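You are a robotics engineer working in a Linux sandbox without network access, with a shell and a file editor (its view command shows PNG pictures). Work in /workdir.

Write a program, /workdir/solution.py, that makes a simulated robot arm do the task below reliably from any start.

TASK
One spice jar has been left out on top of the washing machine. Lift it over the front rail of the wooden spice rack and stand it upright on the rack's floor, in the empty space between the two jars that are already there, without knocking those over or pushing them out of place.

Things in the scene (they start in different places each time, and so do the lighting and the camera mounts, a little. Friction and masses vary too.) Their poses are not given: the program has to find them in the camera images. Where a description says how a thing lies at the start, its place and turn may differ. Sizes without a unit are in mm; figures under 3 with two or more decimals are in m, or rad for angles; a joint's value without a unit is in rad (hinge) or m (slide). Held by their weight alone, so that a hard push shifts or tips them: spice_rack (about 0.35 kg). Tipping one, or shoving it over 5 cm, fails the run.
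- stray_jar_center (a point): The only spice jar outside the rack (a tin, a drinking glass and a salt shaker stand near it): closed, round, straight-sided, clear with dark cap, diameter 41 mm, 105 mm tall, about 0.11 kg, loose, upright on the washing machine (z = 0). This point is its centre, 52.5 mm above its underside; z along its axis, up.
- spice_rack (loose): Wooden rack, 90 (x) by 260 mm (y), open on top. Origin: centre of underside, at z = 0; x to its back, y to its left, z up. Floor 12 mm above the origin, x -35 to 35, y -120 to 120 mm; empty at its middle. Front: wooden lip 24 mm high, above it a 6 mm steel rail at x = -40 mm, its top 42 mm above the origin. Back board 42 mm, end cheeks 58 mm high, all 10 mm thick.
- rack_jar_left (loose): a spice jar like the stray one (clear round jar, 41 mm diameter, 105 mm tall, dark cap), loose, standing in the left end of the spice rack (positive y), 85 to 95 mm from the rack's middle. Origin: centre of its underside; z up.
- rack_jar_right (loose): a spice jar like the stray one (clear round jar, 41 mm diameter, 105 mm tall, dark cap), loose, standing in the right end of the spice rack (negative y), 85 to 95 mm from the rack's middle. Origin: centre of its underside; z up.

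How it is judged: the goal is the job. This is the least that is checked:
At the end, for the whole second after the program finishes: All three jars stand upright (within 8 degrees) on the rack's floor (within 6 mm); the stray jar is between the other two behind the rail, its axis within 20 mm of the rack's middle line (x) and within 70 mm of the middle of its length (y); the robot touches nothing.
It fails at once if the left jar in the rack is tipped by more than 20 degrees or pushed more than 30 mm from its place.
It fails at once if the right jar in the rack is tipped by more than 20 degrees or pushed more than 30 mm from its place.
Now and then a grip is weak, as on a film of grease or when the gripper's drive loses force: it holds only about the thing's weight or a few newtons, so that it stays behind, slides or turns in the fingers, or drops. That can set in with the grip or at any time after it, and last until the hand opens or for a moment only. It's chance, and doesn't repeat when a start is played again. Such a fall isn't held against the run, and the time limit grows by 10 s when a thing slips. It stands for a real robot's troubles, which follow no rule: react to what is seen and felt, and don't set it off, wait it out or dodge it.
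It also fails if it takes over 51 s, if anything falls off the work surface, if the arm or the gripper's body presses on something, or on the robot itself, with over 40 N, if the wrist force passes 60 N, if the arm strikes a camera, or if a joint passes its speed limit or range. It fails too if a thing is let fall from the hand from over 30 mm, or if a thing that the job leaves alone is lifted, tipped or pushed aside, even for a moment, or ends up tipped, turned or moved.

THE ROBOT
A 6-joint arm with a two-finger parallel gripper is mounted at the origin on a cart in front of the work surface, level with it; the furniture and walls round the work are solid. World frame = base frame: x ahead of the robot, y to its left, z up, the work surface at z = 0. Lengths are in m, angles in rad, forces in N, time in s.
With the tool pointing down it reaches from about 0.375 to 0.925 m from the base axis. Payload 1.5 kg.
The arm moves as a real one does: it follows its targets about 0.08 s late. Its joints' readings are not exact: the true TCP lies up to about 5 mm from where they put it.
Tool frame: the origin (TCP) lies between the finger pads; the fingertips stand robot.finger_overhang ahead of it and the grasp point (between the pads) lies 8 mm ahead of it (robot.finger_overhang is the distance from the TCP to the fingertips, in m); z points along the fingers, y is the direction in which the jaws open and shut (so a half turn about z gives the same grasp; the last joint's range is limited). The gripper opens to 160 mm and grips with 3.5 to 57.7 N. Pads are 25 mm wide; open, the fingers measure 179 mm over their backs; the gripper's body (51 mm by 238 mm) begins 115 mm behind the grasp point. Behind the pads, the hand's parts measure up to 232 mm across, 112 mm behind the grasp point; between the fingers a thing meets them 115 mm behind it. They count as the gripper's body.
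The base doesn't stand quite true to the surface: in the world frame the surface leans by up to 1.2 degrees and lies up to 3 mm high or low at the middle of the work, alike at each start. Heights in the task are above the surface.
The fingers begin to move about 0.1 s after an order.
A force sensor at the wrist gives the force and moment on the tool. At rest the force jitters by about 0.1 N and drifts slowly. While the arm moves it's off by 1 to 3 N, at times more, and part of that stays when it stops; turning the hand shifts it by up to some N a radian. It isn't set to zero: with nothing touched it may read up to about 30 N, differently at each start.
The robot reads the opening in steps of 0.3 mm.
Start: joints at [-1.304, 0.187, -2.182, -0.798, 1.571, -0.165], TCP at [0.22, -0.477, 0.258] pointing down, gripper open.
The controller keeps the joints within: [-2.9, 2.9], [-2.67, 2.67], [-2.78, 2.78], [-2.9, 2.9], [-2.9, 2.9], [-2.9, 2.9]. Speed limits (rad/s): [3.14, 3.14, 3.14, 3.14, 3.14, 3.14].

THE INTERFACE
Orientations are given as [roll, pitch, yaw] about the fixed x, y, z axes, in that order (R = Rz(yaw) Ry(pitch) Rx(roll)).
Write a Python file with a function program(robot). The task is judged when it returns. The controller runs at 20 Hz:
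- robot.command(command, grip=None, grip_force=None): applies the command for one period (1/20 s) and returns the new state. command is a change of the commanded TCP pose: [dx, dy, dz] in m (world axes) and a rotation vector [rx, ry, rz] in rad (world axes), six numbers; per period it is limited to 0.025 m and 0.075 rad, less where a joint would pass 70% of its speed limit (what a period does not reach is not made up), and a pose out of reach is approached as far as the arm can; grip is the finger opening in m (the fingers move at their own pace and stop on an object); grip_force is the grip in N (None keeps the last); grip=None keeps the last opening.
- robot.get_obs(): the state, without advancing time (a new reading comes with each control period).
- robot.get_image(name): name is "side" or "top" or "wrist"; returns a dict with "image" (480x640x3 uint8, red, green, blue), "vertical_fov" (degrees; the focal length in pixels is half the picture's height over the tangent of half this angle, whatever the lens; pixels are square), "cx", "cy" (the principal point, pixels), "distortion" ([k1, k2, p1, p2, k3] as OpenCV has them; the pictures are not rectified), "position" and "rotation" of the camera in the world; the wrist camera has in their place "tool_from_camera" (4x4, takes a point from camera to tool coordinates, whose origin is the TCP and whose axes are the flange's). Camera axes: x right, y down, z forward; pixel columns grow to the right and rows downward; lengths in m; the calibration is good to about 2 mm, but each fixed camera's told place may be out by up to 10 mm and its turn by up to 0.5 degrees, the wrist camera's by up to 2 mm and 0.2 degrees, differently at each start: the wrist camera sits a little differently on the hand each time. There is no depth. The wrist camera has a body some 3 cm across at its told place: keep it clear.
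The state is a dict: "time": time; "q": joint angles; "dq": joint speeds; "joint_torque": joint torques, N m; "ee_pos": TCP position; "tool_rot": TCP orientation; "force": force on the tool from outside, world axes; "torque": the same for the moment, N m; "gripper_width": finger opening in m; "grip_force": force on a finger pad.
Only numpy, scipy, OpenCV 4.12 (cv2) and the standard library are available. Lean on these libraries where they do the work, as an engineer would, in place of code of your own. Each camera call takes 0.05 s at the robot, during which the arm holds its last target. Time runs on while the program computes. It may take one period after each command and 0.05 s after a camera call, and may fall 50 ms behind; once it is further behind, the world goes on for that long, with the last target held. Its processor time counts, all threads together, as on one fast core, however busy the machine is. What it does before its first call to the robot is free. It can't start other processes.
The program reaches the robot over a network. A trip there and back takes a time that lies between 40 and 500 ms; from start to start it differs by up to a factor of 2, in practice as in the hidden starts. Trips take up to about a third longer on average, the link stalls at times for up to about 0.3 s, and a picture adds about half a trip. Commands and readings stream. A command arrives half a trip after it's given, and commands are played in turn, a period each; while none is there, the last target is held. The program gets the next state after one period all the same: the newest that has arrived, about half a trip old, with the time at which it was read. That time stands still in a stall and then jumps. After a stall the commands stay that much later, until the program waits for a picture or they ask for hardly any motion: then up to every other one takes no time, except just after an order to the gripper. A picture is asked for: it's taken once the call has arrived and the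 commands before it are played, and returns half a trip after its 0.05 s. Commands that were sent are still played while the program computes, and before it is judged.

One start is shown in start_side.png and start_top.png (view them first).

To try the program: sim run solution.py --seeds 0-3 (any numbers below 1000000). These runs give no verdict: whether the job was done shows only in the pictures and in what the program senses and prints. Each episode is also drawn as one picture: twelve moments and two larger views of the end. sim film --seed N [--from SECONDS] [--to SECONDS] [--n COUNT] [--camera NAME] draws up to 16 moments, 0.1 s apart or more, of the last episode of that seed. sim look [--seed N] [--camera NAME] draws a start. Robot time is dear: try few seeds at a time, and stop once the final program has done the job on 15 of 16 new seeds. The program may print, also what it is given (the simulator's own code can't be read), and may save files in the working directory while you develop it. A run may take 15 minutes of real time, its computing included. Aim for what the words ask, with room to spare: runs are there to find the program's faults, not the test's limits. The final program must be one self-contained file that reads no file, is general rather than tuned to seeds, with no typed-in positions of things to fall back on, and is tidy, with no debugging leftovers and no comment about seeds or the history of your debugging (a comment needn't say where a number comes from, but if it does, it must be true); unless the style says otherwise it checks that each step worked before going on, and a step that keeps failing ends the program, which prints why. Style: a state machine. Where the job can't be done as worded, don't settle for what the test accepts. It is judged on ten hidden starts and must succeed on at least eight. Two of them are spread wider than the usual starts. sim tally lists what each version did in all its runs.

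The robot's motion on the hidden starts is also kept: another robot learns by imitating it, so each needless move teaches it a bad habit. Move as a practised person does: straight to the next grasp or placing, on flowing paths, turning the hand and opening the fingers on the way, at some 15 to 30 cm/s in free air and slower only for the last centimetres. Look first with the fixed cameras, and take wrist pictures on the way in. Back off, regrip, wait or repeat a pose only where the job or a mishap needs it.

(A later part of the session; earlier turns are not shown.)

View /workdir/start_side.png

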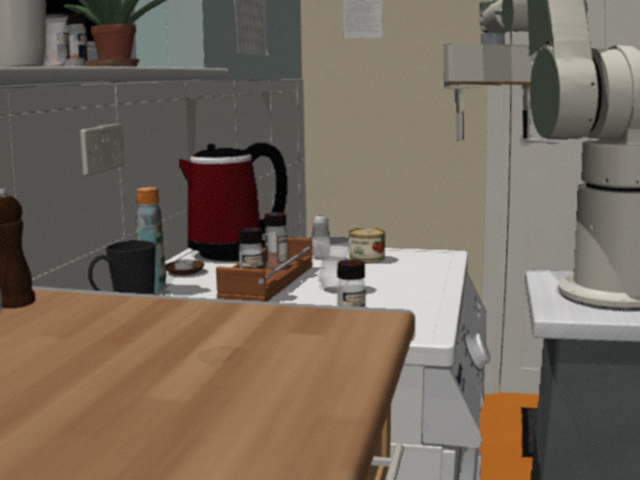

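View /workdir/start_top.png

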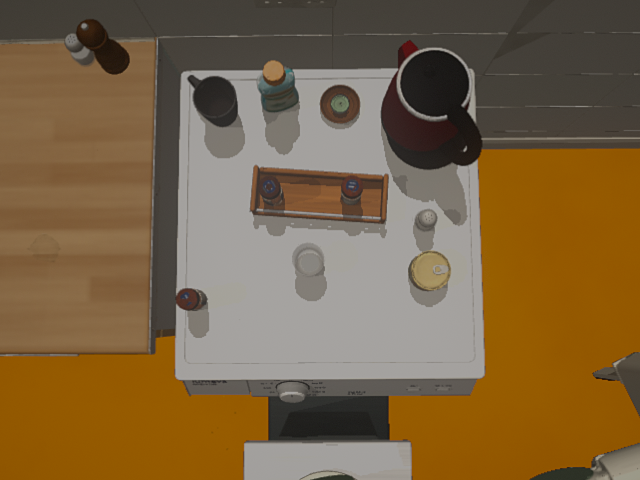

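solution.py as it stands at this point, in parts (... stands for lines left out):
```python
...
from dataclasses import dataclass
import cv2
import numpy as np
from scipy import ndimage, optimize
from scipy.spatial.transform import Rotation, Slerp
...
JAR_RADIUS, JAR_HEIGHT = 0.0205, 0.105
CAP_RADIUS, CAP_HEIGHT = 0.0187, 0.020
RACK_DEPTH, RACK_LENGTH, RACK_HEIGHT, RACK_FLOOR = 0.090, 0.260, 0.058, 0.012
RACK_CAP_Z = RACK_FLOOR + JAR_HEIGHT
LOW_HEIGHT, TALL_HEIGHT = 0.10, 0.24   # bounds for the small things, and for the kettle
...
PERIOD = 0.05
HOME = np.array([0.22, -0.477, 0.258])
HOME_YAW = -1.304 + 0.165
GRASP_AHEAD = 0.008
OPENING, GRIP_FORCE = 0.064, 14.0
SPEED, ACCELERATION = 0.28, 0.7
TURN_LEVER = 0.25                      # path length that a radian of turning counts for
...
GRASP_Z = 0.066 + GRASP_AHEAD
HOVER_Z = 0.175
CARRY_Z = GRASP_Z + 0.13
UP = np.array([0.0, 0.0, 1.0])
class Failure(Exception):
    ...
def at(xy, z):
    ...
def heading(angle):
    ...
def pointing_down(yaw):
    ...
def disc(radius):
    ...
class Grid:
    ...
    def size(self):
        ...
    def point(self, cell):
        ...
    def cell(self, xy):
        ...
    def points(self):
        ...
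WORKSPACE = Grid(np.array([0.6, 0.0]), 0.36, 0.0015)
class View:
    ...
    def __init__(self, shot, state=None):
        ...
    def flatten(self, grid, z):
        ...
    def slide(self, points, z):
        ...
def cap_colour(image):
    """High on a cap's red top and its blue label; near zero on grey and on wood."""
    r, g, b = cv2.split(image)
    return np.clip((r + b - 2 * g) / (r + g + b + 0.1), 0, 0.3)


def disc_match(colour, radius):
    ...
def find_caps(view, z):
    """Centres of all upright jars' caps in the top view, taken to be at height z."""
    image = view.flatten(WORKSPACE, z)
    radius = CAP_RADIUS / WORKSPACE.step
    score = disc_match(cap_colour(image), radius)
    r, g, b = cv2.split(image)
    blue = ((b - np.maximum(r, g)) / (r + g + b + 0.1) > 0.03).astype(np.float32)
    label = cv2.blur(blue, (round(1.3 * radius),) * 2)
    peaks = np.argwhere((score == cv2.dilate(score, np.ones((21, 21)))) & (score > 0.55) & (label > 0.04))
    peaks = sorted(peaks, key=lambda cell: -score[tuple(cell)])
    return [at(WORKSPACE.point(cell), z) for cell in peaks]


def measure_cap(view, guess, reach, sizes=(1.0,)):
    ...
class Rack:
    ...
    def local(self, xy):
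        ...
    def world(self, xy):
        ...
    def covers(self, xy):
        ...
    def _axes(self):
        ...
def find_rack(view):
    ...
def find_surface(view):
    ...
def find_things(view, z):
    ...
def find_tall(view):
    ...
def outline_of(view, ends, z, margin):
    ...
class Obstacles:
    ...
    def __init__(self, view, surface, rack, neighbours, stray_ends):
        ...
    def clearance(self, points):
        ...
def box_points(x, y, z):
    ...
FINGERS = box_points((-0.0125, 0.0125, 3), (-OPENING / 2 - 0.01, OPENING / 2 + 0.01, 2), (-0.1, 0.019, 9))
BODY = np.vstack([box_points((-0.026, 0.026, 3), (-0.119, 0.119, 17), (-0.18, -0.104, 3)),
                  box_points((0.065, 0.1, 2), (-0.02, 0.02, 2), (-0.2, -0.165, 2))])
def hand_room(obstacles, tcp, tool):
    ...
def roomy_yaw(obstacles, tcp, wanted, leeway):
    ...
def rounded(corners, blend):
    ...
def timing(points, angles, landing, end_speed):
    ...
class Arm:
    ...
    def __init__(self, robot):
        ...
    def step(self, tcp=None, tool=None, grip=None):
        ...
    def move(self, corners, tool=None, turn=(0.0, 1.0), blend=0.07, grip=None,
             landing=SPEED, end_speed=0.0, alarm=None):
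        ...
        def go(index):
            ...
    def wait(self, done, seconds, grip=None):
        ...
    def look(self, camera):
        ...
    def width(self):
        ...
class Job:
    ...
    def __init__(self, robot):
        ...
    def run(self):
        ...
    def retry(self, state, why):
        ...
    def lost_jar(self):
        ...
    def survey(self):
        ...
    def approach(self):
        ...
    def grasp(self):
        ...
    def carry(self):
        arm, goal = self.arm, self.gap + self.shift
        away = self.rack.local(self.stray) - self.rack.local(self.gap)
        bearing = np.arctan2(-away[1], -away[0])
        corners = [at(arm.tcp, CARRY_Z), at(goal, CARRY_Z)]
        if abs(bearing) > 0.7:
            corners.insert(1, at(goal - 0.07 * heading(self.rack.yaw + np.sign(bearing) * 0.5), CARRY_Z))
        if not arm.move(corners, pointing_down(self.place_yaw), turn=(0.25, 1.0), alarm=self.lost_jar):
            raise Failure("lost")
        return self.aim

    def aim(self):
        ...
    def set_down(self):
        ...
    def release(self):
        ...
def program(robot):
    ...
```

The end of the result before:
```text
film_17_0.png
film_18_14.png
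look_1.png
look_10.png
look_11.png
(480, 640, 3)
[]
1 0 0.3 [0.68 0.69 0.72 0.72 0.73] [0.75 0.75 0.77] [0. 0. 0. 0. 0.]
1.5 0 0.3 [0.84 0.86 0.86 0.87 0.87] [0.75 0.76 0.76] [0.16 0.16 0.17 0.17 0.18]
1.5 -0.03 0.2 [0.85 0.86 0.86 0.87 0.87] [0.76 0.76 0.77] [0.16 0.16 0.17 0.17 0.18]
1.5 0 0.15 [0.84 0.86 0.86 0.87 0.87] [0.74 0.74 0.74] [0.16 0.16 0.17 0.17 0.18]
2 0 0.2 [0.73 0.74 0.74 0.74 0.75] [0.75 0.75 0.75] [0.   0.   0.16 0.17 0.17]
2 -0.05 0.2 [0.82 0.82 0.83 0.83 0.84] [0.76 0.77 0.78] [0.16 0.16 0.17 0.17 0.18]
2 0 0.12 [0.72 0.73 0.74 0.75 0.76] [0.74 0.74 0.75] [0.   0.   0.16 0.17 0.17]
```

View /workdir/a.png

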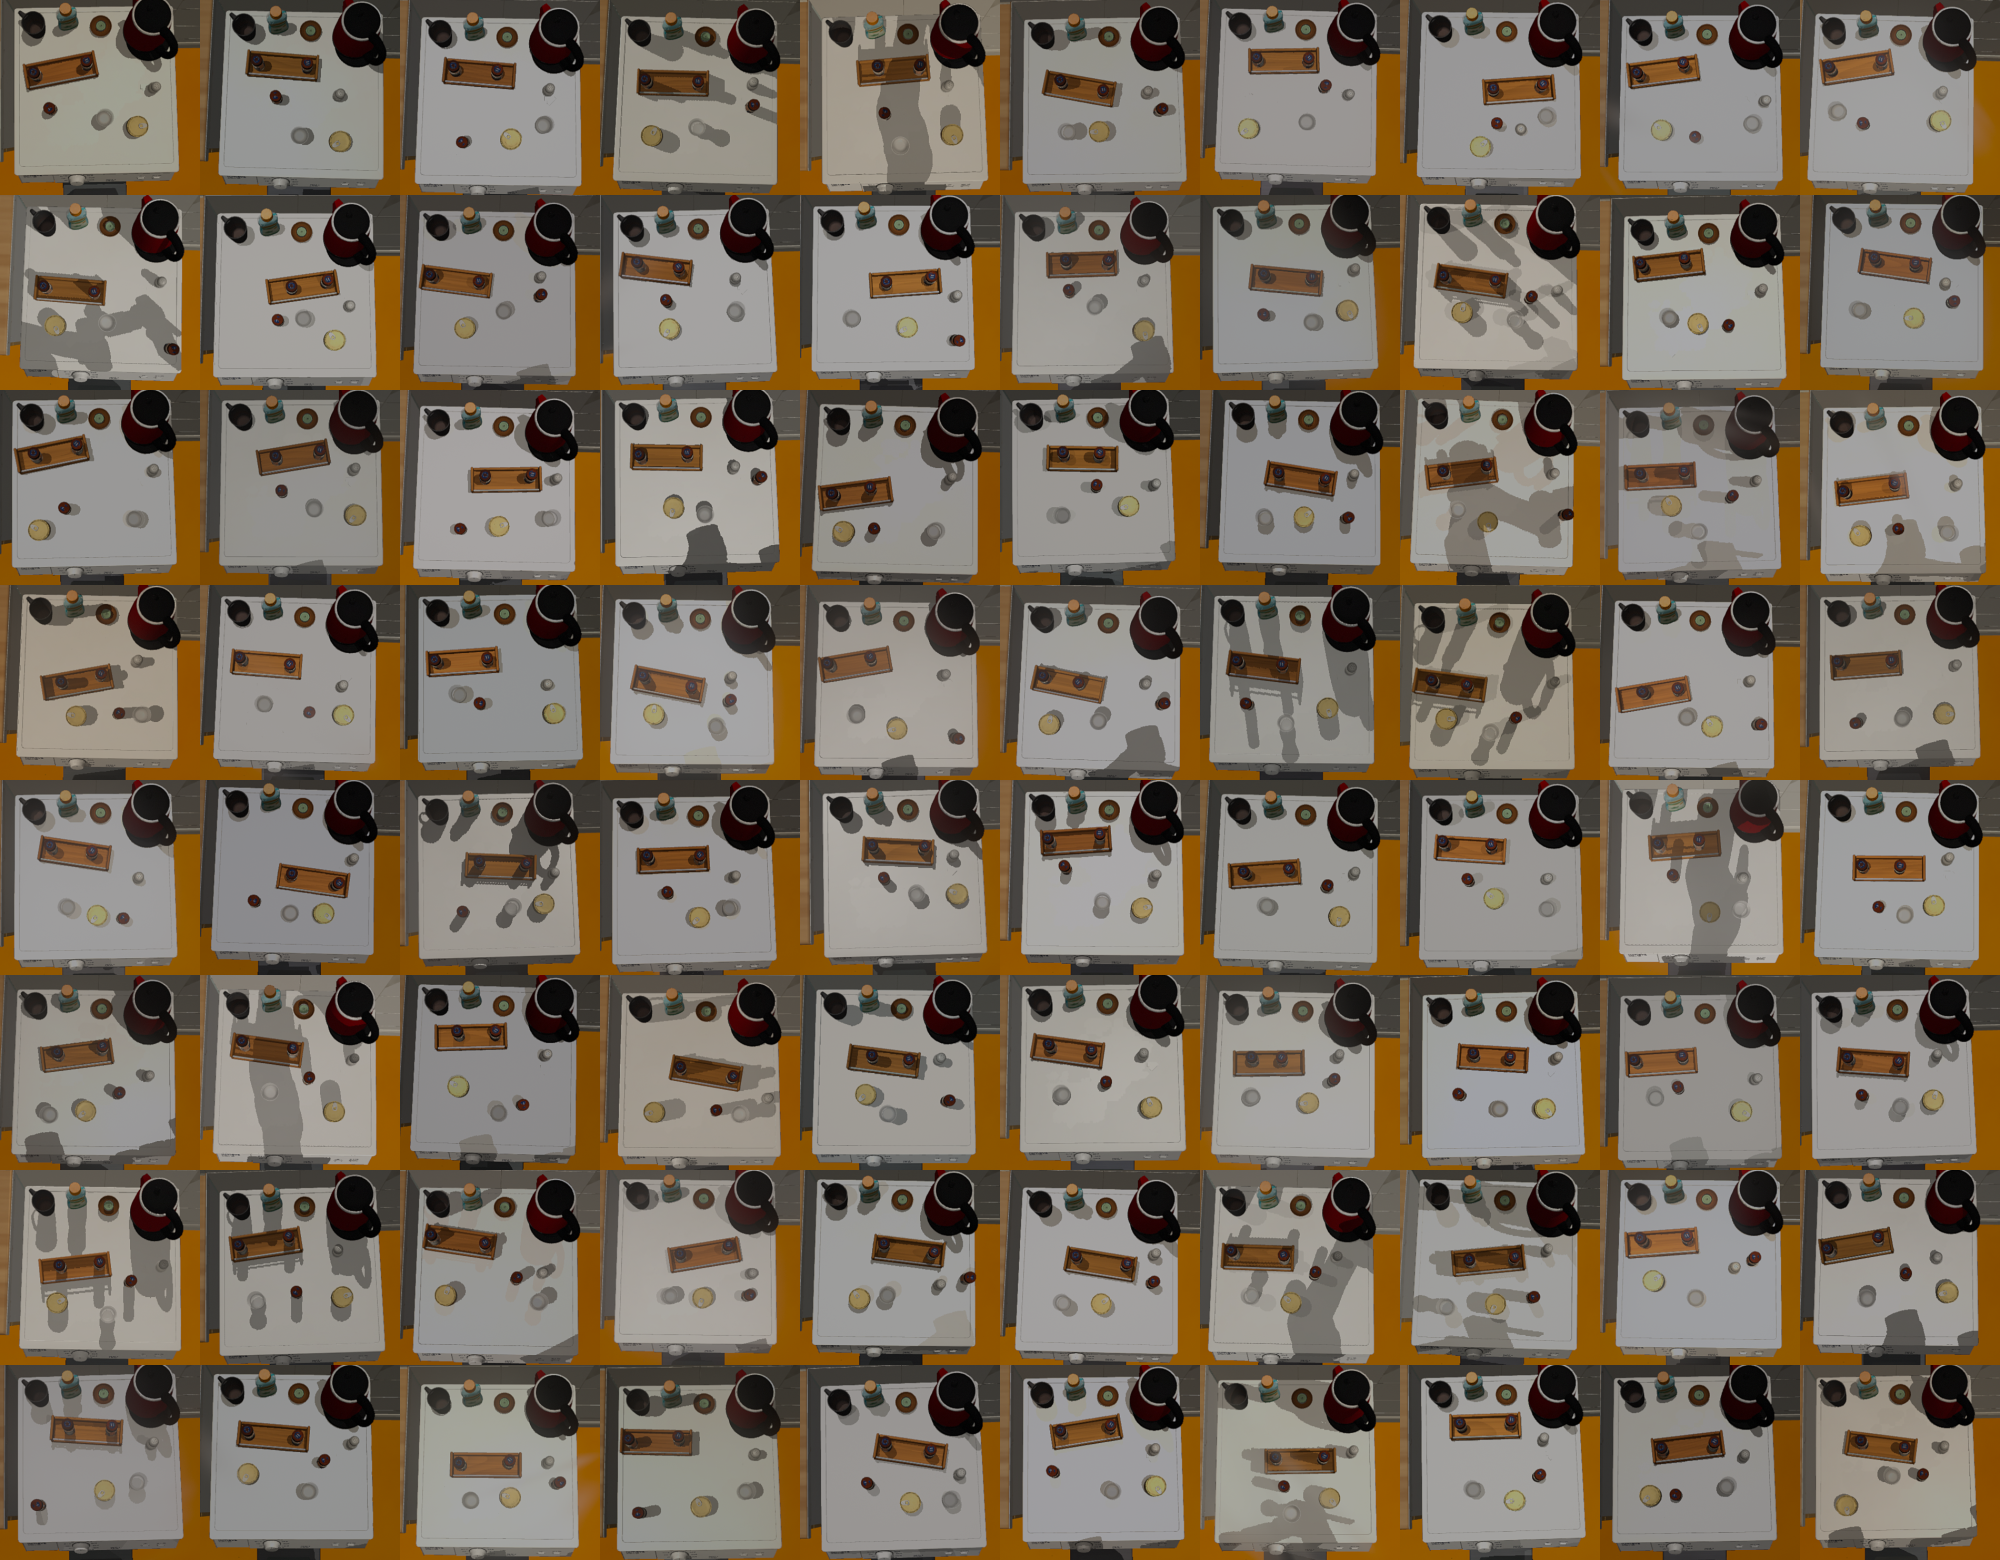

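```bash
cd /workdir; python3 - <<'E'
s=open('solution.py').read()
s=s.replace("np.clip((r + b - 2 * g) / (r + g + b + 0.1), 0, 0.3)","np.clip((r + 1.5 * b - 2.5 * g) / (r + g + b + 0.1), -0.03, 0.2)")
s=s.replace("(score > 0.55) & (label > 0.04)","(score > 0.65) & (label > 0.04)")
open('solution.py','w').write(s)
E
mkdir -p logs; cat > tail.py <<'E'

_program=program
class _Rec:
    def __init__(s,r): s.r=r; s.log=[]; s.pics=[]; s.finger_overhang=r.finger_overhang
    def get_obs(s): return s.r.get_obs()
    def command(s,c,grip=None,grip_force=None):
        o=s.r.command(c,grip=grip,grip_force=grip_force); s.log.append((np.array(c),grip,o)); return o
    def get_image(s,n):
        im=s.r.get_image(n); s.pics.append((n,im,s.r.get_obs())); return im
def program(robot):
    import pickle,os
    r=_Rec(robot)
    try: _program(r)
    finally:
        tag='%05d'%(int(abs(r.pics[0][1]['position']@[1e6,3e6,7e6]))%100000)
        print('LOG',tag); pickle.dump((r.log,r.pics),open(f'/workdir/logs/{tag}.pkl','wb'))
E
cat solution.py tail.py > dev.py; sim run dev.py --seeds 0-3
```

```text
seed 0: ran (12.51 s, 0.13 s of it while the program computed)
  peaks (forces smoothed over 0.04 s; joint_speed as a share of its limit): {'wrist_N': 18.63, 'joint_speed': 0.34}
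  printed:
      0.0 s  survey
      0.3 s  approach
    DBG cap [ 0.4405675  -0.22708071  0.11459048] [ 0.44263099 -0.22435991] -1.7704802867161384 -1.7704802867161384 [[-0.00099765 -0.0859976 ]
     [ 0.00388548  0.09404866]]
      2.8 s  grasp
    DBG grip 0.040602 13.97995108156465
      4.4 s  carry
      6.4 s  aim
    DBG held [ 0.00306406  0.00060181 -0.04115497] nb [ 0.59830835 -0.05813014  0.12773396] [ 0.59684786 -0.06263199]
      6.9 s  set_down
    DBG down [0.61702926 0.02980829 0.0796    ] [0.61679702 0.03003331 0.08342607]
      9.3 s  release
    DBG end [0.61721042 0.02733227 0.12717007] [0.61702926 0.02980829 0.086     ]
    LOG 01954
seed 1: ran (12.39 s, 0.14 s of it while the program computed)
  peaks (forces smoothed over 0.04 s; joint_speed as a share of its limit): {'wrist_N': 16.38, 'joint_speed': 0.27}
  printed:
      0.0 s  survey
      0.2 s  approach
    DBG cap [0.5051048  0.1560332  0.11250883] [0.49568789 0.1649247 ] -1.3923857869362726 -1.3923857869362726 [[-0.00156088 -0.09711397]
     [-0.00356946  0.08615146]]
      3.7 s  grasp
    DBG grip 0.040602 13.975994407664984
      5.2 s  carry
      6.8 s  aim
    DBG held [ 0.00401222 -0.00101959 -0.03989728] nb [0.66593597 0.02983161 0.12888239] [0.66167502 0.02927893]
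      7.1 s  set_down
    DBG down [0.6513371 0.1197961 0.0802   ] [0.65210163 0.11991946 0.08405218]
      9.5 s  release
    DBG end [0.65415298 0.11674656 0.12716266] [0.6513371 0.1197961 0.086    ]
    LOG 16061
seed 2: ran (12.91 s, 0.14 s of it while the program computed)
  peaks (forces smoothed over 0.04 s; joint_speed as a share of its limit): {'wrist_N': 17.28, 'joint_speed': 0.3}
  printed:
      0.0 s  survey
      0.3 s  approach
    DBG cap [0.55892136 0.17165394 0.11339722] [0.56540818 0.17103183] -1.7310859178327842 -1.7310859178327842 [[ 0.00034141 -0.05398161]
     [-0.0001906   0.09028279]]
      4.0 s  grasp
    DBG grip 0.040602 9.673843084601685
      5.5 s  carry
      7.0 s  aim
    DBG held [ 0.00472587  0.00060117 -0.03964326] nb [0.65227443 0.00278295 0.12200357] [0.65065034 0.00493386]
      7.4 s  set_down
    DBG down [0.66347612 0.07418597 0.0802    ] [0.6638666  0.07433865 0.08449336]
      9.7 s  release
    DBG end [0.66308941 0.06927784 0.12979581] [0.66347612 0.07418597 0.086     ]
    LOG 12477
seed 3: ran (12.18 s, 0.12 s of it while the program computed)
  peaks (forces smoothed over 0.04 s; joint_speed as a share of its limit): {'wrist_N': 15.86, 'joint_speed': 0.28}
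  printed:
      0.0 s  survey
      0.2 s  approach
    DBG cap [0.50851265 0.03735326 0.10722791] [0.50773962 0.02871291] -1.5340483369013578 -1.5340483369013578 [[ 0.0075611  -0.07924797]
     [-0.00730756  0.08791115]]
      3.3 s  grasp
    DBG grip 0.040602 9.05387632548809
      4.7 s  carry
      6.4 s  aim
    DBG held [ 0.00269839  0.0003688  -0.03868287] nb [0.69125241 0.03103545 0.12661704] [0.68772636 0.02894175]
      6.8 s  set_down
    DBG down [0.68097876 0.11430112 0.0796    ] [0.6815645  0.11460828 0.0837866 ]
      9.2 s  release
    DBG end [0.68169374 0.11301287 0.12121268] [0.68097876 0.11430112 0.086     ]
    LOG 83726
seed 0 drawn, picture: /workdir/pics/film_22_0.png
seed 1 drawn, picture: /workdir/pics/film_22_1.png
seed 2 drawn, picture: /workdir/pics/film_22_2.png
seed 3 drawn, picture: /workdir/pics/film_22_3.png
4 run
```

View /workdir/pics/film_22_2.png

```bash
cd /workdir; cat > show.py <<'E'
import sys,pickle,cv2,numpy as np
ims=[]
for t in sys.argv[1:]:
    log,pics=pickle.load(open(f'logs/{t}.pkl','rb')); ims+=[p[1]['image'][:,:,::-1] for p in pics[1:]]
ims+=[ims[0]*0]*(-len(ims)%3)
cv2.imwrite('a.png',np.vstack([np.hstack(ims[i:i+3]) for i in range(0,len(ims),3)]))
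E
cat > tr.py <<'E'
import sys,pickle,numpy as np
log,pics=pickle.load(open(f'logs/{sys.argv[1]}.pkl','rb')); p=np.array([.22,-.477,.258])
for c,g,o in log:
    p=p+c[:3]
    if float(sys.argv[2])<o['time']<float(sys.argv[3]): print('%.2f'%o['time'],p.round(4),g,o['ee_pos'].round(4),o['force'].round(1),'%.4f %.1f'%(o['gripper_width'],o['grip_force']))
E
python3 show.py 01954 12477 83726; python3 tr.py 01954 3.5 11
```

View /workdir/a.png

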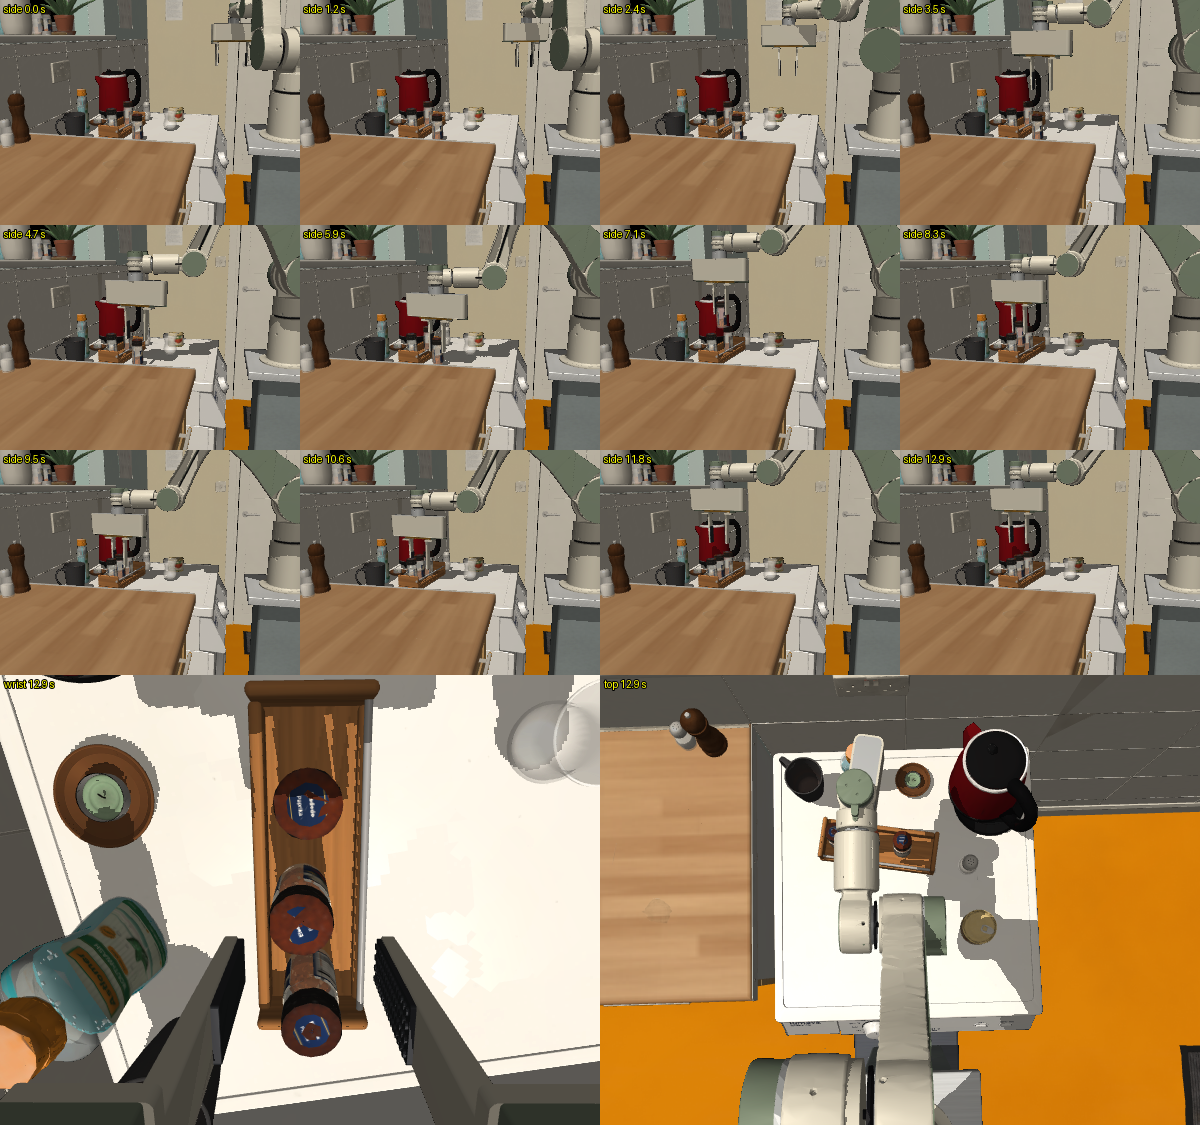

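```text
3.52 [ 0.441  -0.224   0.0872] None [ 0.4429 -0.225   0.1506] [  7.3   4.7 -10.3] 0.0639 0.0
3.53 [ 0.441  -0.224   0.0832] None [ 0.4428 -0.225   0.1473] [  7.5   4.5 -10.6] 0.0639 0.0
3.58 [ 0.441  -0.224   0.0799] None [ 0.4426 -0.225   0.1363] [ 7.4  4.1 -9.8] 0.0639 0.0
3.67 [ 0.441  -0.224   0.0771] None [ 0.4409 -0.2241  0.1162] [  6.4   4.3 -11.9] 0.0639 0.0
3.72 [ 0.441  -0.224   0.0749] None [ 0.4402 -0.2236  0.1061] [  6.5   4.1 -12.4] 0.0639 0.0
3.76 [ 0.441 -0.224  0.074] None [ 0.4401 -0.2235  0.0995] [  7.3   4.2 -11.2] 0.0639 0.0
3.83 [ 0.441 -0.224  0.074] 0.0 [ 0.4404 -0.2238  0.0914] [  7.6   4.2 -11.2] 0.0639 0.0
3.87 [ 0.441 -0.224  0.074] 0.0 [ 0.4406 -0.2239  0.0873] [  7.3   4.4 -11.5] 0.0639 0.0
3.92 [ 0.441 -0.224  0.074] 0.0 [ 0.4408 -0.2241  0.0832] [  7.2   4.6 -11.6] 0.0639 0.0
3.96 [ 0.441 -0.224  0.074] 0.0 [ 0.4409 -0.2242  0.0803] [  6.9   4.5 -11.1] 0.0639 0.0
4.02 [ 0.441 -0.224  0.074] 0.0 [ 0.441  -0.2242  0.0771] [  6.8   5.  -10.8] 0.0639 0.0
4.07 [ 0.441 -0.224  0.074] 0.0 [ 0.441  -0.2242  0.075 ] [  7.1   4.4 -10.4] 0.0639 0.0
4.12 [ 0.441 -0.224  0.074] 0.0 [ 0.4407 -0.2241  0.0733] [  7.4   3.8 -11.3] 0.0639 0.0
4.14 [ 0.441 -0.224  0.074] 0.0 [ 0.4405 -0.224   0.0729] [  7.    3.9 -11.6] 0.0639 0.0
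4.22 [ 0.441 -0.224  0.074] 0.0 [ 0.4409 -0.224   0.0733] [  7.6   4.3 -10.2] 0.0597 0.0
4.27 [ 0.441 -0.224  0.074] 0.0 [ 0.441  -0.2242  0.0736] [  7.7   4.  -10.6] 0.0515 0.0
4.32 [ 0.441 -0.224  0.074] 0.0 [ 0.4409 -0.2243  0.0737] [ 6.2  5.9 -9.1] 0.0421 1.5
4.37 [ 0.441 -0.224  0.074] 0.0 [ 0.4409 -0.2241  0.0737] [  7.1   4.3 -12.3] 0.0406 14.0
4.42 [ 0.441  -0.224   0.0753] None [ 0.4408 -0.2241  0.0737] [  7.    4.3 -12. ] 0.0406 14.0
4.47 [ 0.441  -0.224   0.0775] None [ 0.4407 -0.2241  0.0737] [  7.2   4.3 -11.8] 0.0406 14.0
4.52 [ 0.441  -0.224   0.0817] None [ 0.4407 -0.2241  0.0737] [  7.1   4.2 -11.8] 0.0406 14.0
4.57 [ 0.441  -0.224   0.0877] None [ 0.4407 -0.2241  0.0737] [  7.2   4.1 -11.6] 0.0406 14.0
4.58 [ 0.441  -0.224   0.0953] None [ 0.4407 -0.2241  0.0737] [  7.2   4.2 -11.6] 0.0406 14.0
4.66 [ 0.441  -0.224   0.1047] None [ 0.4407 -0.2241  0.0737] [  7.1   4.1 -11.6] 0.0406 14.0
4.72 [ 0.441  -0.224   0.1158] None [ 0.4407 -0.2241  0.0737] [  7.2   4.1 -12. ] 0.0406 14.0
4.77 [ 0.441  -0.224   0.1286] None [ 0.4404 -0.2239  0.074 ] [  6.8   3.8 -12.9] 0.0406 14.0
4.82 [ 0.4411 -0.2238  0.1417] None [ 0.44   -0.2236  0.0752] [  7.1   4.1 -12.9] 0.0406 14.0
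4.86 [ 0.4417 -0.2225  0.1535] None [ 0.4397 -0.2233  0.0773] [  7.3   3.8 -13.6] 0.0406 14.0
4.90 [ 0.4427 -0.2203  0.1637] None [ 0.4393 -0.2231  0.0807] [  7.    4.  -13.6] 0.0406 14.0
4.95 [ 0.4443 -0.2169  0.173 ] None [ 0.4393 -0.223   0.0869] [  7.6   4.2 -13.4] 0.0406 14.0
5.00 [ 0.4464 -0.2125  0.181 ] None [ 0.439  -0.2229  0.0948] [  7.6   3.7 -13.1] 0.0406 14.0
5.03 [ 0.449  -0.2069  0.1878] None [ 0.4385 -0.2226  0.1008] [  7.4   4.  -13.4] 0.0406 14.0
5.11 [ 0.4521 -0.2003  0.1934] None [ 0.4381 -0.2221  0.1173] [  6.    4.3 -14.2] 0.0406 14.0
5.17 [ 0.4558 -0.1926  0.1979] None [ 0.4385 -0.2224  0.1354] [  6.3   2.7 -12.9] 0.0406 14.0
5.22 [ 0.46   -0.1837  0.2011] None [ 0.4395 -0.2225  0.147 ] [  7.7   2.6 -10.9] 0.0406 14.0
5.27 [ 0.4647 -0.1736  0.2032] None [ 0.4411 -0.2215  0.1595] [  7.7   2.5 -10.5] 0.0406 14.0
5.32 [ 0.4701 -0.1623  0.204 ] None [ 0.4424 -0.219   0.1698] [  7.    3.3 -12.1] 0.0406 14.0
5.37 [ 0.4758 -0.1502  0.204 ] None [ 0.444  -0.2149  0.1784] [  6.4   3.6 -11. ] 0.0406 14.0
5.42 [ 0.4817 -0.1377  0.204 ] None [ 0.4461 -0.2098  0.1857] [  6.2   3.9 -12.1] 0.0406 14.0
5.47 [ 0.4876 -0.1252  0.204 ] None [ 0.4489 -0.2038  0.1919] [  6.2   3.6 -11.1] 0.0406 14.0
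5.52 [ 0.4934 -0.1127  0.204 ] None [ 0.4522 -0.1966  0.1968] [  6.1   2.7 -10.3] 0.0406 14.0
5.57 [ 0.4993 -0.1002  0.204 ] None [ 0.456  -0.1883  0.2006] [  6.3   2.9 -10.7] 0.0406 14.0
5.62 [ 0.5052 -0.0877  0.204 ] None [ 0.4604 -0.1789  0.2032] [  6.1   3.7 -11.1] 0.0406 14.0
5.66 [ 0.5111 -0.0752  0.204 ] None [ 0.4645 -0.1701  0.2045] [  7.2   3.6 -10.9] 0.0406 14.0
5.71 [ 0.517  -0.0627  0.204 ] None [ 0.4699 -0.1585  0.2049] [  7.7   2.7 -10.8] 0.0406 14.0
5.76 [ 0.5232 -0.0503  0.204 ] None [ 0.4753 -0.1461  0.2048] [  6.7   3.3 -11.8] 0.0406 14.0
5.82 [ 0.5302 -0.0384  0.204 ] None [ 0.4819 -0.1313  0.2044] [  7.2   3.6 -11.6] 0.0406 14.0
5.88 [ 0.5381 -0.0271  0.204 ] None [ 0.4886 -0.1166  0.2041] [  7.3   3.5 -11.7] 0.0406 14.0
5.92 [ 0.547  -0.0167  0.204 ] None [ 0.4935 -0.1061  0.204 ] [  7.6   3.6 -11.5] 0.0406 14.0
5.96 [ 0.5564 -0.0074  0.204 ] None [ 0.4984 -0.0957  0.204 ] [  7.6   4.2 -11.3] 0.0406 14.0
5.99 [0.567  0.0012 0.204 ] None [ 0.5024 -0.0874  0.2039] [  8.    4.9 -11.6] 0.0406 14.0
6.04 [0.5776 0.0084 0.204 ] None [ 0.5083 -0.0749  0.2039] [  7.5   3.9 -11.5] 0.0406 14.0
6.11 [0.5873 0.0138 0.204 ] None [ 0.5161 -0.0583  0.2038] [  7.    4.5 -11.6] 0.0406 14.0
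6.16 [0.5957 0.0179 0.204 ] None [ 0.5223 -0.046   0.2037] [  5.7   4.6 -11.7] 0.0406 14.0
6.21 [0.6028 0.0209 0.204 ] None [ 0.5294 -0.0342  0.2036] [  5.6   4.1 -11.7] 0.0406 14.0
6.27 [0.6084 0.023  0.204 ] None [ 0.5389 -0.0214  0.2035] [  5.4   4.3 -12. ] 0.0406 14.0
6.32 [0.6124 0.0243 0.204 ] None [ 0.5481 -0.0115  0.2035] [  5.6   4.3 -11.1] 0.0406 14.0
6.37 [0.6144 0.025  0.204 ] None [ 0.558  -0.0026  0.2034] [  6.2   4.4 -12.2] 0.0406 14.0
6.42 [0.6157 0.0254 0.204 ] None [0.5705 0.0066 0.2033] [  6.4   5.4 -12.6] 0.0406 14.0
6.94 [0.6157 0.0256 0.2032] None [0.6138 0.0254 0.203 ] [  6.7   4.7 -12.1] 0.0406 14.0
6.98 [0.6159 0.0261 0.2008] None [0.6139 0.0253 0.203 ] [  6.6   4.5 -12.2] 0.0406 14.0
7.04 [0.6161 0.0269 0.1968] None [0.6144 0.0253 0.2035] [  6.9   4.1 -11.9] 0.0406 14.0
7.09 [0.6164 0.0278 0.1912] None [0.6147 0.0253 0.2037] [  6.7   4.7 -11.8] 0.0406 14.0
7.14 [0.6167 0.0287 0.1839] None [0.6149 0.0252 0.2037] [  6.9   4.5 -11.7] 0.0406 14.0
7.19 [0.6169 0.0295 0.175 ] None [0.615  0.0252 0.2036] [  7.    4.5 -11.7] 0.0406 14.0
7.21 [0.617  0.0298 0.1644] None [0.615  0.0252 0.2036] [  6.8   4.4 -11.7] 0.0406 14.0
7.24 [0.617  0.0298 0.153 ] None [0.6151 0.0254 0.2033] [  7.4   4.6 -11.9] 0.0406 14.0
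7.31 [0.617  0.0298 0.1432] None [0.6155 0.0258 0.2022] [  6.5   3.9 -12. ] 0.0406 14.0
7.39 [0.617  0.0298 0.1349] None [0.618  0.0267 0.1988] [ 7.4  4.3 -9. ] 0.0406 14.0
7.42 [0.617  0.0298 0.1278] None [0.6182 0.0274 0.1954] [  7.3   4.7 -10.5] 0.0406 14.0
7.48 [0.617  0.0298 0.1219] None [0.6176 0.0285 0.1872] [  6.5   4.6 -11.3] 0.0406 14.0
7.53 [0.617  0.0298 0.1169] None [0.6179 0.0295 0.1789] [  7.3   5.1 -11. ] 0.0406 14.0
7.58 [0.617  0.0298 0.1127] None [0.6182 0.0301 0.169 ] [  8.1   4.6 -11.3] 0.0406 14.0
7.63 [0.617  0.0298 0.1091] None [0.618  0.0302 0.1574] [  7.1   4.6 -11.6] 0.0406 14.0
7.70 [0.617  0.0298 0.1061] None [0.6162 0.0301 0.1414] [  6.8   4.6 -14.2] 0.0406 14.0
7.75 [0.617  0.0298 0.1035] None [0.6152 0.0303 0.1316] [  6.2   4.3 -13.4] 0.0406 14.0
7.80 [0.617  0.0298 0.1014] None [0.6151 0.0304 0.1242] [  7.    4.8 -13. ] 0.0406 14.0
7.85 [0.617  0.0298 0.0996] None [0.6156 0.0303 0.1186] [  7.6   4.3 -12.4] 0.0406 14.0
7.88 [0.617  0.0298 0.098 ] None [0.6158 0.0302 0.1161] [  7.3   4.7 -12.1] 0.0406 14.0
7.95 [0.617  0.0298 0.0967] None [0.6163 0.0303 0.1102] [  6.6   4.5 -12.2] 0.0406 14.0
7.99 [0.617  0.0298 0.0957] None [0.6165 0.0303 0.1078] [  6.5   4.  -12.4] 0.0406 14.0
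8.04 [0.617  0.0298 0.0947] None [0.6168 0.0302 0.1053] [  7.2   4.6 -12.2] 0.0406 14.0
8.09 [0.617  0.0298 0.094 ] None [0.617  0.0302 0.1032] [  7.1   4.7 -11.8] 0.0406 14.0
8.12 [0.617  0.0298 0.0934] None [0.6171 0.0302 0.1022] [  6.9   4.4 -11.9] 0.0406 14.0
8.17 [0.617  0.0298 0.0928] None [0.6171 0.0302 0.1004] [  6.7   4.2 -12. ] 0.0406 14.0
8.25 [0.617  0.0298 0.0922] None [0.6171 0.0302 0.0979] [  6.9   3.8 -11.8] 0.0406 14.0
8.30 [0.617  0.0298 0.0916] None [0.6171 0.0302 0.0966] [  7.1   4.2 -11.9] 0.0406 14.0
8.32 [0.617  0.0298 0.091 ] None [0.6171 0.0302 0.0963] [  6.9   4.2 -11.7] 0.0406 14.0
8.37 [0.617  0.0298 0.0904] None [0.617  0.0302 0.0952] [  7.    3.7 -12. ] 0.0406 14.0
8.44 [0.617  0.0298 0.0898] None [0.617  0.0302 0.094 ] [  6.7   4.2 -11.9] 0.0406 14.0
8.49 [0.617  0.0298 0.0892] None [0.617  0.0302 0.0933] [  7.2   4.3 -11.9] 0.0406 14.0
8.52 [0.617  0.0298 0.0886] None [0.617  0.0302 0.093 ] [  7.    4.4 -12. ] 0.0406 14.0
8.58 [0.617  0.0298 0.088 ] None [0.617  0.0302 0.0923] [  7.1   4.5 -12.1] 0.0406 14.0
8.63 [0.617  0.0298 0.0874] None [0.617  0.0302 0.0917] [  7.    3.9 -12.3] 0.0406 14.0
8.68 [0.617  0.0298 0.0868] None [0.6169 0.0302 0.091 ] [  6.9   4.1 -12.1] 0.0406 14.0
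8.74 [0.617  0.0298 0.0862] None [0.6169 0.0302 0.0902] [  7.2   4.3 -11.9] 0.0406 14.0
8.79 [0.617  0.0298 0.0856] None [0.6168 0.0302 0.0895] [  7.3   4.3 -12. ] 0.0406 14.0
8.82 [0.617  0.0298 0.085 ] None [0.6168 0.0302 0.0892] [  6.9   4.6 -12.2] 0.0406 14.0
8.87 [0.617  0.0298 0.0844] None [0.6168 0.0302 0.0886] [  6.9   4.4 -12.1] 0.0406 14.0
8.94 [0.617  0.0298 0.0838] None [0.6168 0.0303 0.0877] [  6.7   4.1 -11.9] 0.0406 14.0
8.99 [0.617  0.0298 0.0832] None [0.6168 0.0303 0.087 ] [  6.9   4.  -11.5] 0.0406 14.0
9.04 [0.617  0.0298 0.0826] None [0.6168 0.0302 0.0864] [  6.7   4.  -11.8] 0.0406 14.0
9.07 [0.617  0.0298 0.082 ] None [0.6168 0.0303 0.086 ] [  6.7   3.8 -11.8] 0.0406 14.0
9.12 [0.617  0.0298 0.0814] None [0.6168 0.0302 0.0855] [  6.7   3.9 -11.9] 0.0406 14.0
9.19 [0.617  0.0298 0.0808] None [0.6168 0.0301 0.0846] [  7.1   3.8 -11.7] 0.0406 14.0
9.23 [0.617  0.0298 0.0802] None [0.6168 0.0301 0.0841] [  6.8   4.2 -11.8] 0.0406 14.0
9.29 [0.617  0.0298 0.0796] None [0.6168 0.03   0.0834] [ 6.1  4.5 -8.6] 0.0406 14.0
9.33 [0.617  0.0298 0.0796] 0.064 [0.6173 0.03   0.0834] [ 7.   4.5 -9.6] 0.0406 14.0
9.38 [0.617  0.0298 0.0796] 0.064 [0.6177 0.03   0.0834] [ 6.1  4.5 -5. ] 0.0406 14.0
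9.44 [0.617  0.0298 0.0796] 0.064 [0.6184 0.0299 0.0834] [ 4.9  4.6 -1.3] 0.0406 14.0
9.45 [0.617  0.0298 0.0796] 0.064 [0.6185 0.0299 0.0834] [ 5.1  4.5 -1.2] 0.0406 14.0
9.54 [0.617  0.0298 0.0796] 0.064 [0.6194 0.0299 0.0834] [4.5 4.4 3. ] 0.0406 14.1
9.59 [0.617  0.0298 0.0796] 0.064 [0.6198 0.0298 0.0834] [4.  4.5 6.1] 0.0406 14.1
9.64 [0.617  0.0298 0.0796] 0.064 [0.6203 0.0298 0.0833] [3.8 4.2 8.3] 0.0406 14.1
9.68 [0.617  0.0298 0.0796] 0.064 [0.6204 0.0298 0.0833] [ 8.7  4.  -2.5] 0.0409 2.9
9.72 [0.617  0.0298 0.0796] 0.064 [0.6192 0.0298 0.0818] [  7.8   4.2 -10.3] 0.0439 0.0
9.77 [0.617  0.0298 0.0796] 0.064 [0.6163 0.03   0.0789] [  4.8   4.3 -12.7] 0.0515 0.0
9.84 [0.617  0.0298 0.0805] None [0.617  0.0301 0.0792] [ 7.8  4.5 -9.7] 0.0612 0.0
9.89 [0.617  0.0298 0.083 ] None [0.6168 0.03   0.0792] [  6.8   3.9 -10. ] 0.0630 0.0
9.93 [0.617  0.0298 0.0872] None [0.6165 0.03   0.0788] [  7.    4.2 -10.7] 0.0636 0.0
9.99 [0.617  0.0298 0.093 ] None [0.6166 0.0301 0.0789] [  6.7   4.4 -10.7] 0.0639 0.0
10.05 [0.617  0.0298 0.1006] None [0.6169 0.03   0.0792] [  7.    4.4 -10.4] 0.0639 0.0
10.10 [0.617  0.0298 0.1098] None [0.6165 0.03   0.0788] [  6.9   4.4 -10.7] 0.0639 0.0
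10.10 [0.617  0.0298 0.1207] None [0.6165 0.03   0.0788] [  6.9   4.4 -10.7] 0.0639 0.0
10.15 [0.617  0.0298 0.1333] None [0.6165 0.0301 0.0788] [  7.1   4.8 -10.7] 0.0639 0.0
10.23 [0.617  0.0298 0.1459] None [0.6157 0.03   0.0789] [  7.    4.4 -11.5] 0.0639 0.0
10.28 [0.617  0.0298 0.1568] None [0.6147 0.0301 0.0804] [  6.5   4.  -12.8] 0.0639 0.0
10.33 [0.617  0.0298 0.166 ] None [0.6147 0.0301 0.0848] [  7.4   4.2 -12.7] 0.0639 0.0
10.39 [0.617  0.0298 0.1736] None [0.615  0.03   0.0928] [  7.1   4.6 -12.2] 0.0639 0.0
10.44 [0.617  0.0298 0.1794] None [0.615  0.0301 0.1012] [  6.7   5.4 -11.6] 0.0639 0.0
10.49 [0.617  0.0298 0.1836] None [0.6149 0.0301 0.1111] [  7.3   3.6 -11.8] 0.0639 0.0
10.53 [0.617  0.0298 0.1861] None [0.6148 0.0301 0.1205] [  7.5   3.9 -11.4] 0.0639 0.0
10.57 [0.617  0.0298 0.187 ] None [0.6149 0.0301 0.1289] [  7.    3.6 -11.5] 0.0639 0.0
```

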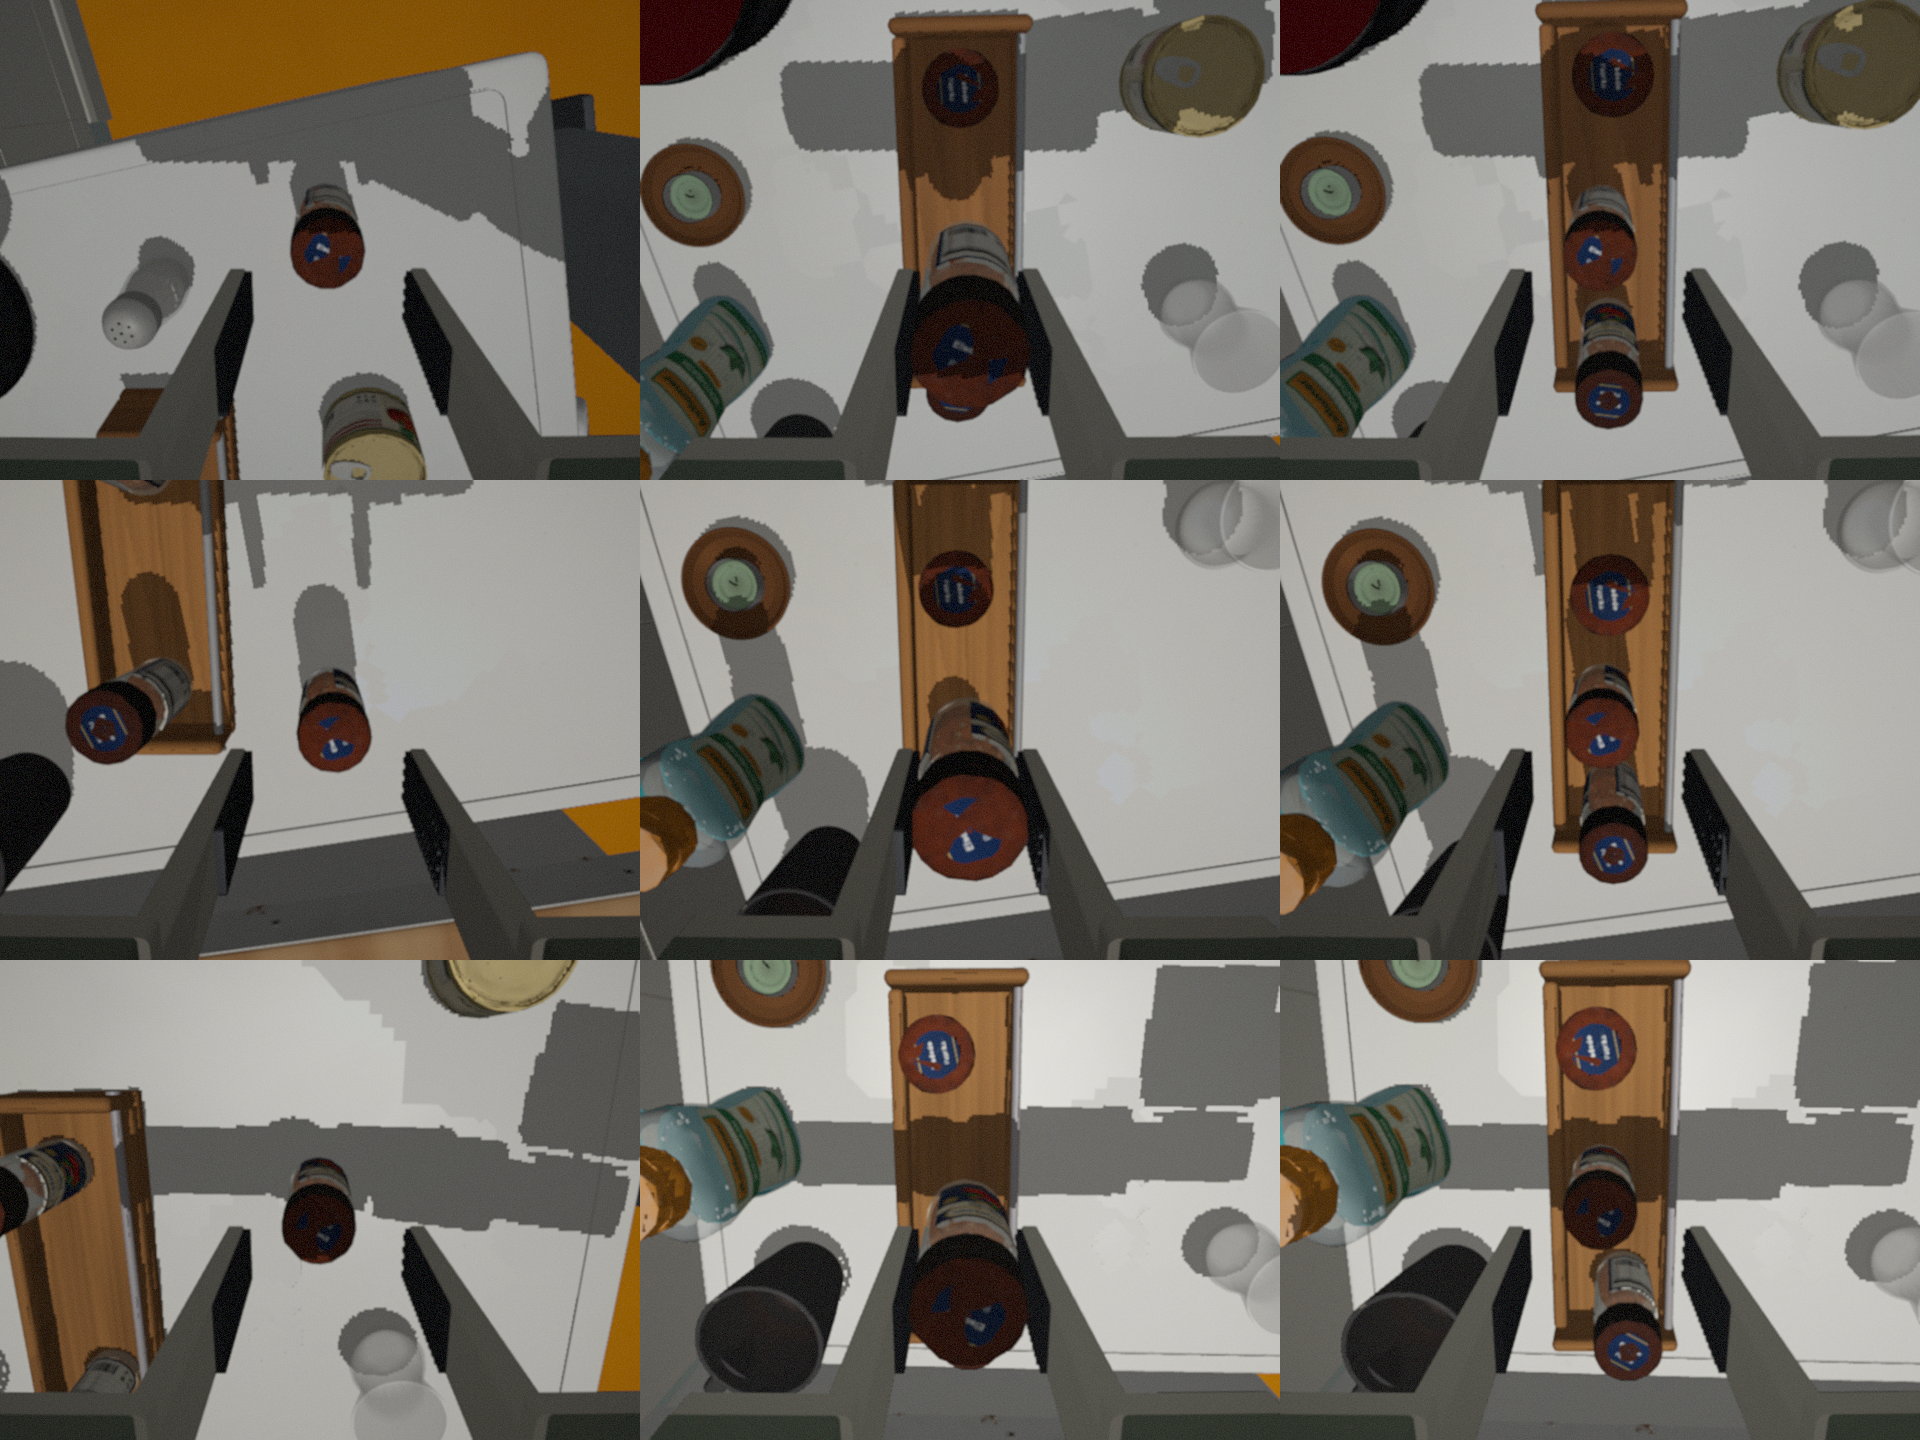

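```bash
cd /workdir; cat > t4.py <<'E'
import solution as S,pickle,glob,numpy as np
from scipy.spatial.transform import Rotation as Ro
for f in glob.glob('logs/*.pkl'):
    log,pics=pickle.load(open(f,'rb'))
    if len(pics)!=4: continue
    v1,v2,v3=[S.View(p[1],p[2]) for p in pics[1:]]
    g=next(o for c,gr,o in log if o['grip_force']>5); Rg=Ro.from_euler('xyz',g['tool_rot'])
    c1=S.measure_cap(v1,S.at(v1.tcp,.11),.035); c2=S.measure_cap(v2,v2.tcp+[0,0,.036],.02,(.9,1))
    T=lambda p:Rg.inv().apply(p-g['ee_pos']); U=lambda p:v2.tool.inv().apply(p-v2.tcp)
    o1,a=T(v1.origin),T(c1); o2,b=U(v2.origin),U(c2)
    t=np.linalg.solve(np.c_[(a-o1)[[0,2]],-(b-o2)[[0,2]]],(o2-o1)[[0,2]])
    print(f,(a*1000).round(1),(b*1000).round(1),'scale',t.round(3))
E
python3 t4.py
cat > drop.py <<'E'

_cmd=_Rec.command
def _c(s,c,grip=None,grip_force=None):
    if not hasattr(s,'n'):
        s.n=None; s.when=WHEN(np.random.default_rng(int(abs(s.pics[0][1]['position'][0])*1e7)))
    if s.n is None and s.log and s.log[-1][2]['grip_force']>5: s.n=0
    if s.n is not None:
        s.n+=1
        if s.n==s.when: print('DROP',s.when); grip=0.043
        elif s.when<s.n<s.when+HOLD and grip is None: grip=0.043
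        elif s.n==s.when+HOLD and grip is None: grip=0.0
    return _cmd(s,c,grip,grip_force)
_Rec.command=_c
E
python3 - <<'E'
s=open('solution.py').read()
s=s.replace('''            raise Failure("lost")''','''            arm.move([at(arm.tcp,CARRY_Z+.03)],grip=.16); arm.look("wrist"); arm.move([HOME],pointing_down(HOME_YAW)); arm.look("top"); arm.look("side")
            raise Failure("lost")''')
open('dev.py','w').write(s+open('tail.py').read()+open('drop.py').read()+"\nWHEN=lambda r:int(r.integers(8,24)); HOLD=6\n")
E
sim run dev.py --seeds 4-9 | grep -v DBG
```

```text
logs/01954.pkl [  3.   -0.3 -41. ] [  3.    0.6 -41. ] scale [0.998 0.997]
logs/83726.pkl [  0.9  -0.  -33.7] [  2.8   0.3 -38.8] scale [0.98  1.001]
logs/16061.pkl [  2.1   0.2 -39. ] [  4.   -1.  -40.1] scale [1.02  1.042]
logs/12477.pkl [  3.   -0.5 -39.8] [  4.6   0.6 -39.5] scale [1.035 1.057]
seed 4: ran (9.06 s, 0.15 s of it while the program computed)
  peaks (forces smoothed over 0.04 s; joint_speed as a share of its limit): {'wrist_N': 3.21, 'joint_speed': 0.3}
  printed:
      0.0 s  survey
      0.3 s  approach
     [-0.0016018   0.08619509]]
      4.0 s  grasp
      5.6 s  carry
    DROP 19
      7.2 s  aim
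    Stopped: aim
    LOG 75540
seed 5: ran (11.48 s, 0.14 s of it while the program computed)
  peaks (forces smoothed over 0.04 s; joint_speed as a share of its limit): {'wrist_N': 2.28, 'joint_speed': 0.39}
  printed:
      0.0 s  survey
      0.4 s  approach
     [-0.00893741  0.08778693]]
      2.7 s  grasp
      4.1 s  carry
    DROP 22
    Stopped: lost
    LOG 70723
seed 6: ran (13.92 s, 0.14 s of it while the program computed)
  peaks (forces smoothed over 0.04 s; joint_speed as a share of its limit): {'wrist_N': 5.35, 'joint_speed': 0.3}
  printed:
      0.0 s  survey
      0.3 s  approach
     [ 0.002697    0.06699346]]
      3.9 s  grasp
      5.4 s  carry
    DROP 22
      7.0 s  aim
      7.5 s  set_down
     10.4 s  release
    LOG 49480
seed 7: ran (12.05 s, 0.14 s of it while the program computed)
  peaks (forces smoothed over 0.04 s; joint_speed as a share of its limit): {'wrist_N': 5.32, 'joint_speed': 0.31}
  printed:
      0.0 s  survey
      0.2 s  approach
     [-0.00466805  0.08949967]]
      3.1 s  grasp
      4.5 s  carry
    DROP 18
    Stopped: lost
    LOG 20995
seed 8: ran (12.3 s, 0.15 s of it while the program computed)
  peaks (forces smoothed over 0.04 s; joint_speed as a share of its limit): {'wrist_N': 4.75, 'joint_speed': 0.38}
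  printed:
      0.0 s  survey
      0.3 s  approach
     [ 0.00463813  0.08505981]]
      3.5 s  grasp
      4.9 s  carry
    DROP 10
    Stopped: lost
    LOG 53636
seed 9: ran (11.73 s, 0.13 s of it while the program computed)
  peaks (forces smoothed over 0.04 s; joint_speed as a share of its limit): {'wrist_N': 2.3, 'joint_speed': 0.27}
  printed:
      0.0 s  survey
      0.2 s  approach
     [ 0.00212261  0.09385816]]
      3.4 s  grasp
      4.9 s  carry
    DROP 9
    Stopped: lost
    LOG 61722
seed 4 drawn, picture: /workdir/pics/film_28_4.png
seed 5 drawn, picture: /workdir/pics/film_28_5.png
seed 6 drawn, picture: /workdir/pics/film_28_6.png
seed 7 drawn, picture: /workdir/pics/film_28_7.png
seed 8 drawn, picture: /workdir/pics/film_28_8.png
seed 9 drawn, picture: /workdir/pics/film_28_9.png
6 run
```

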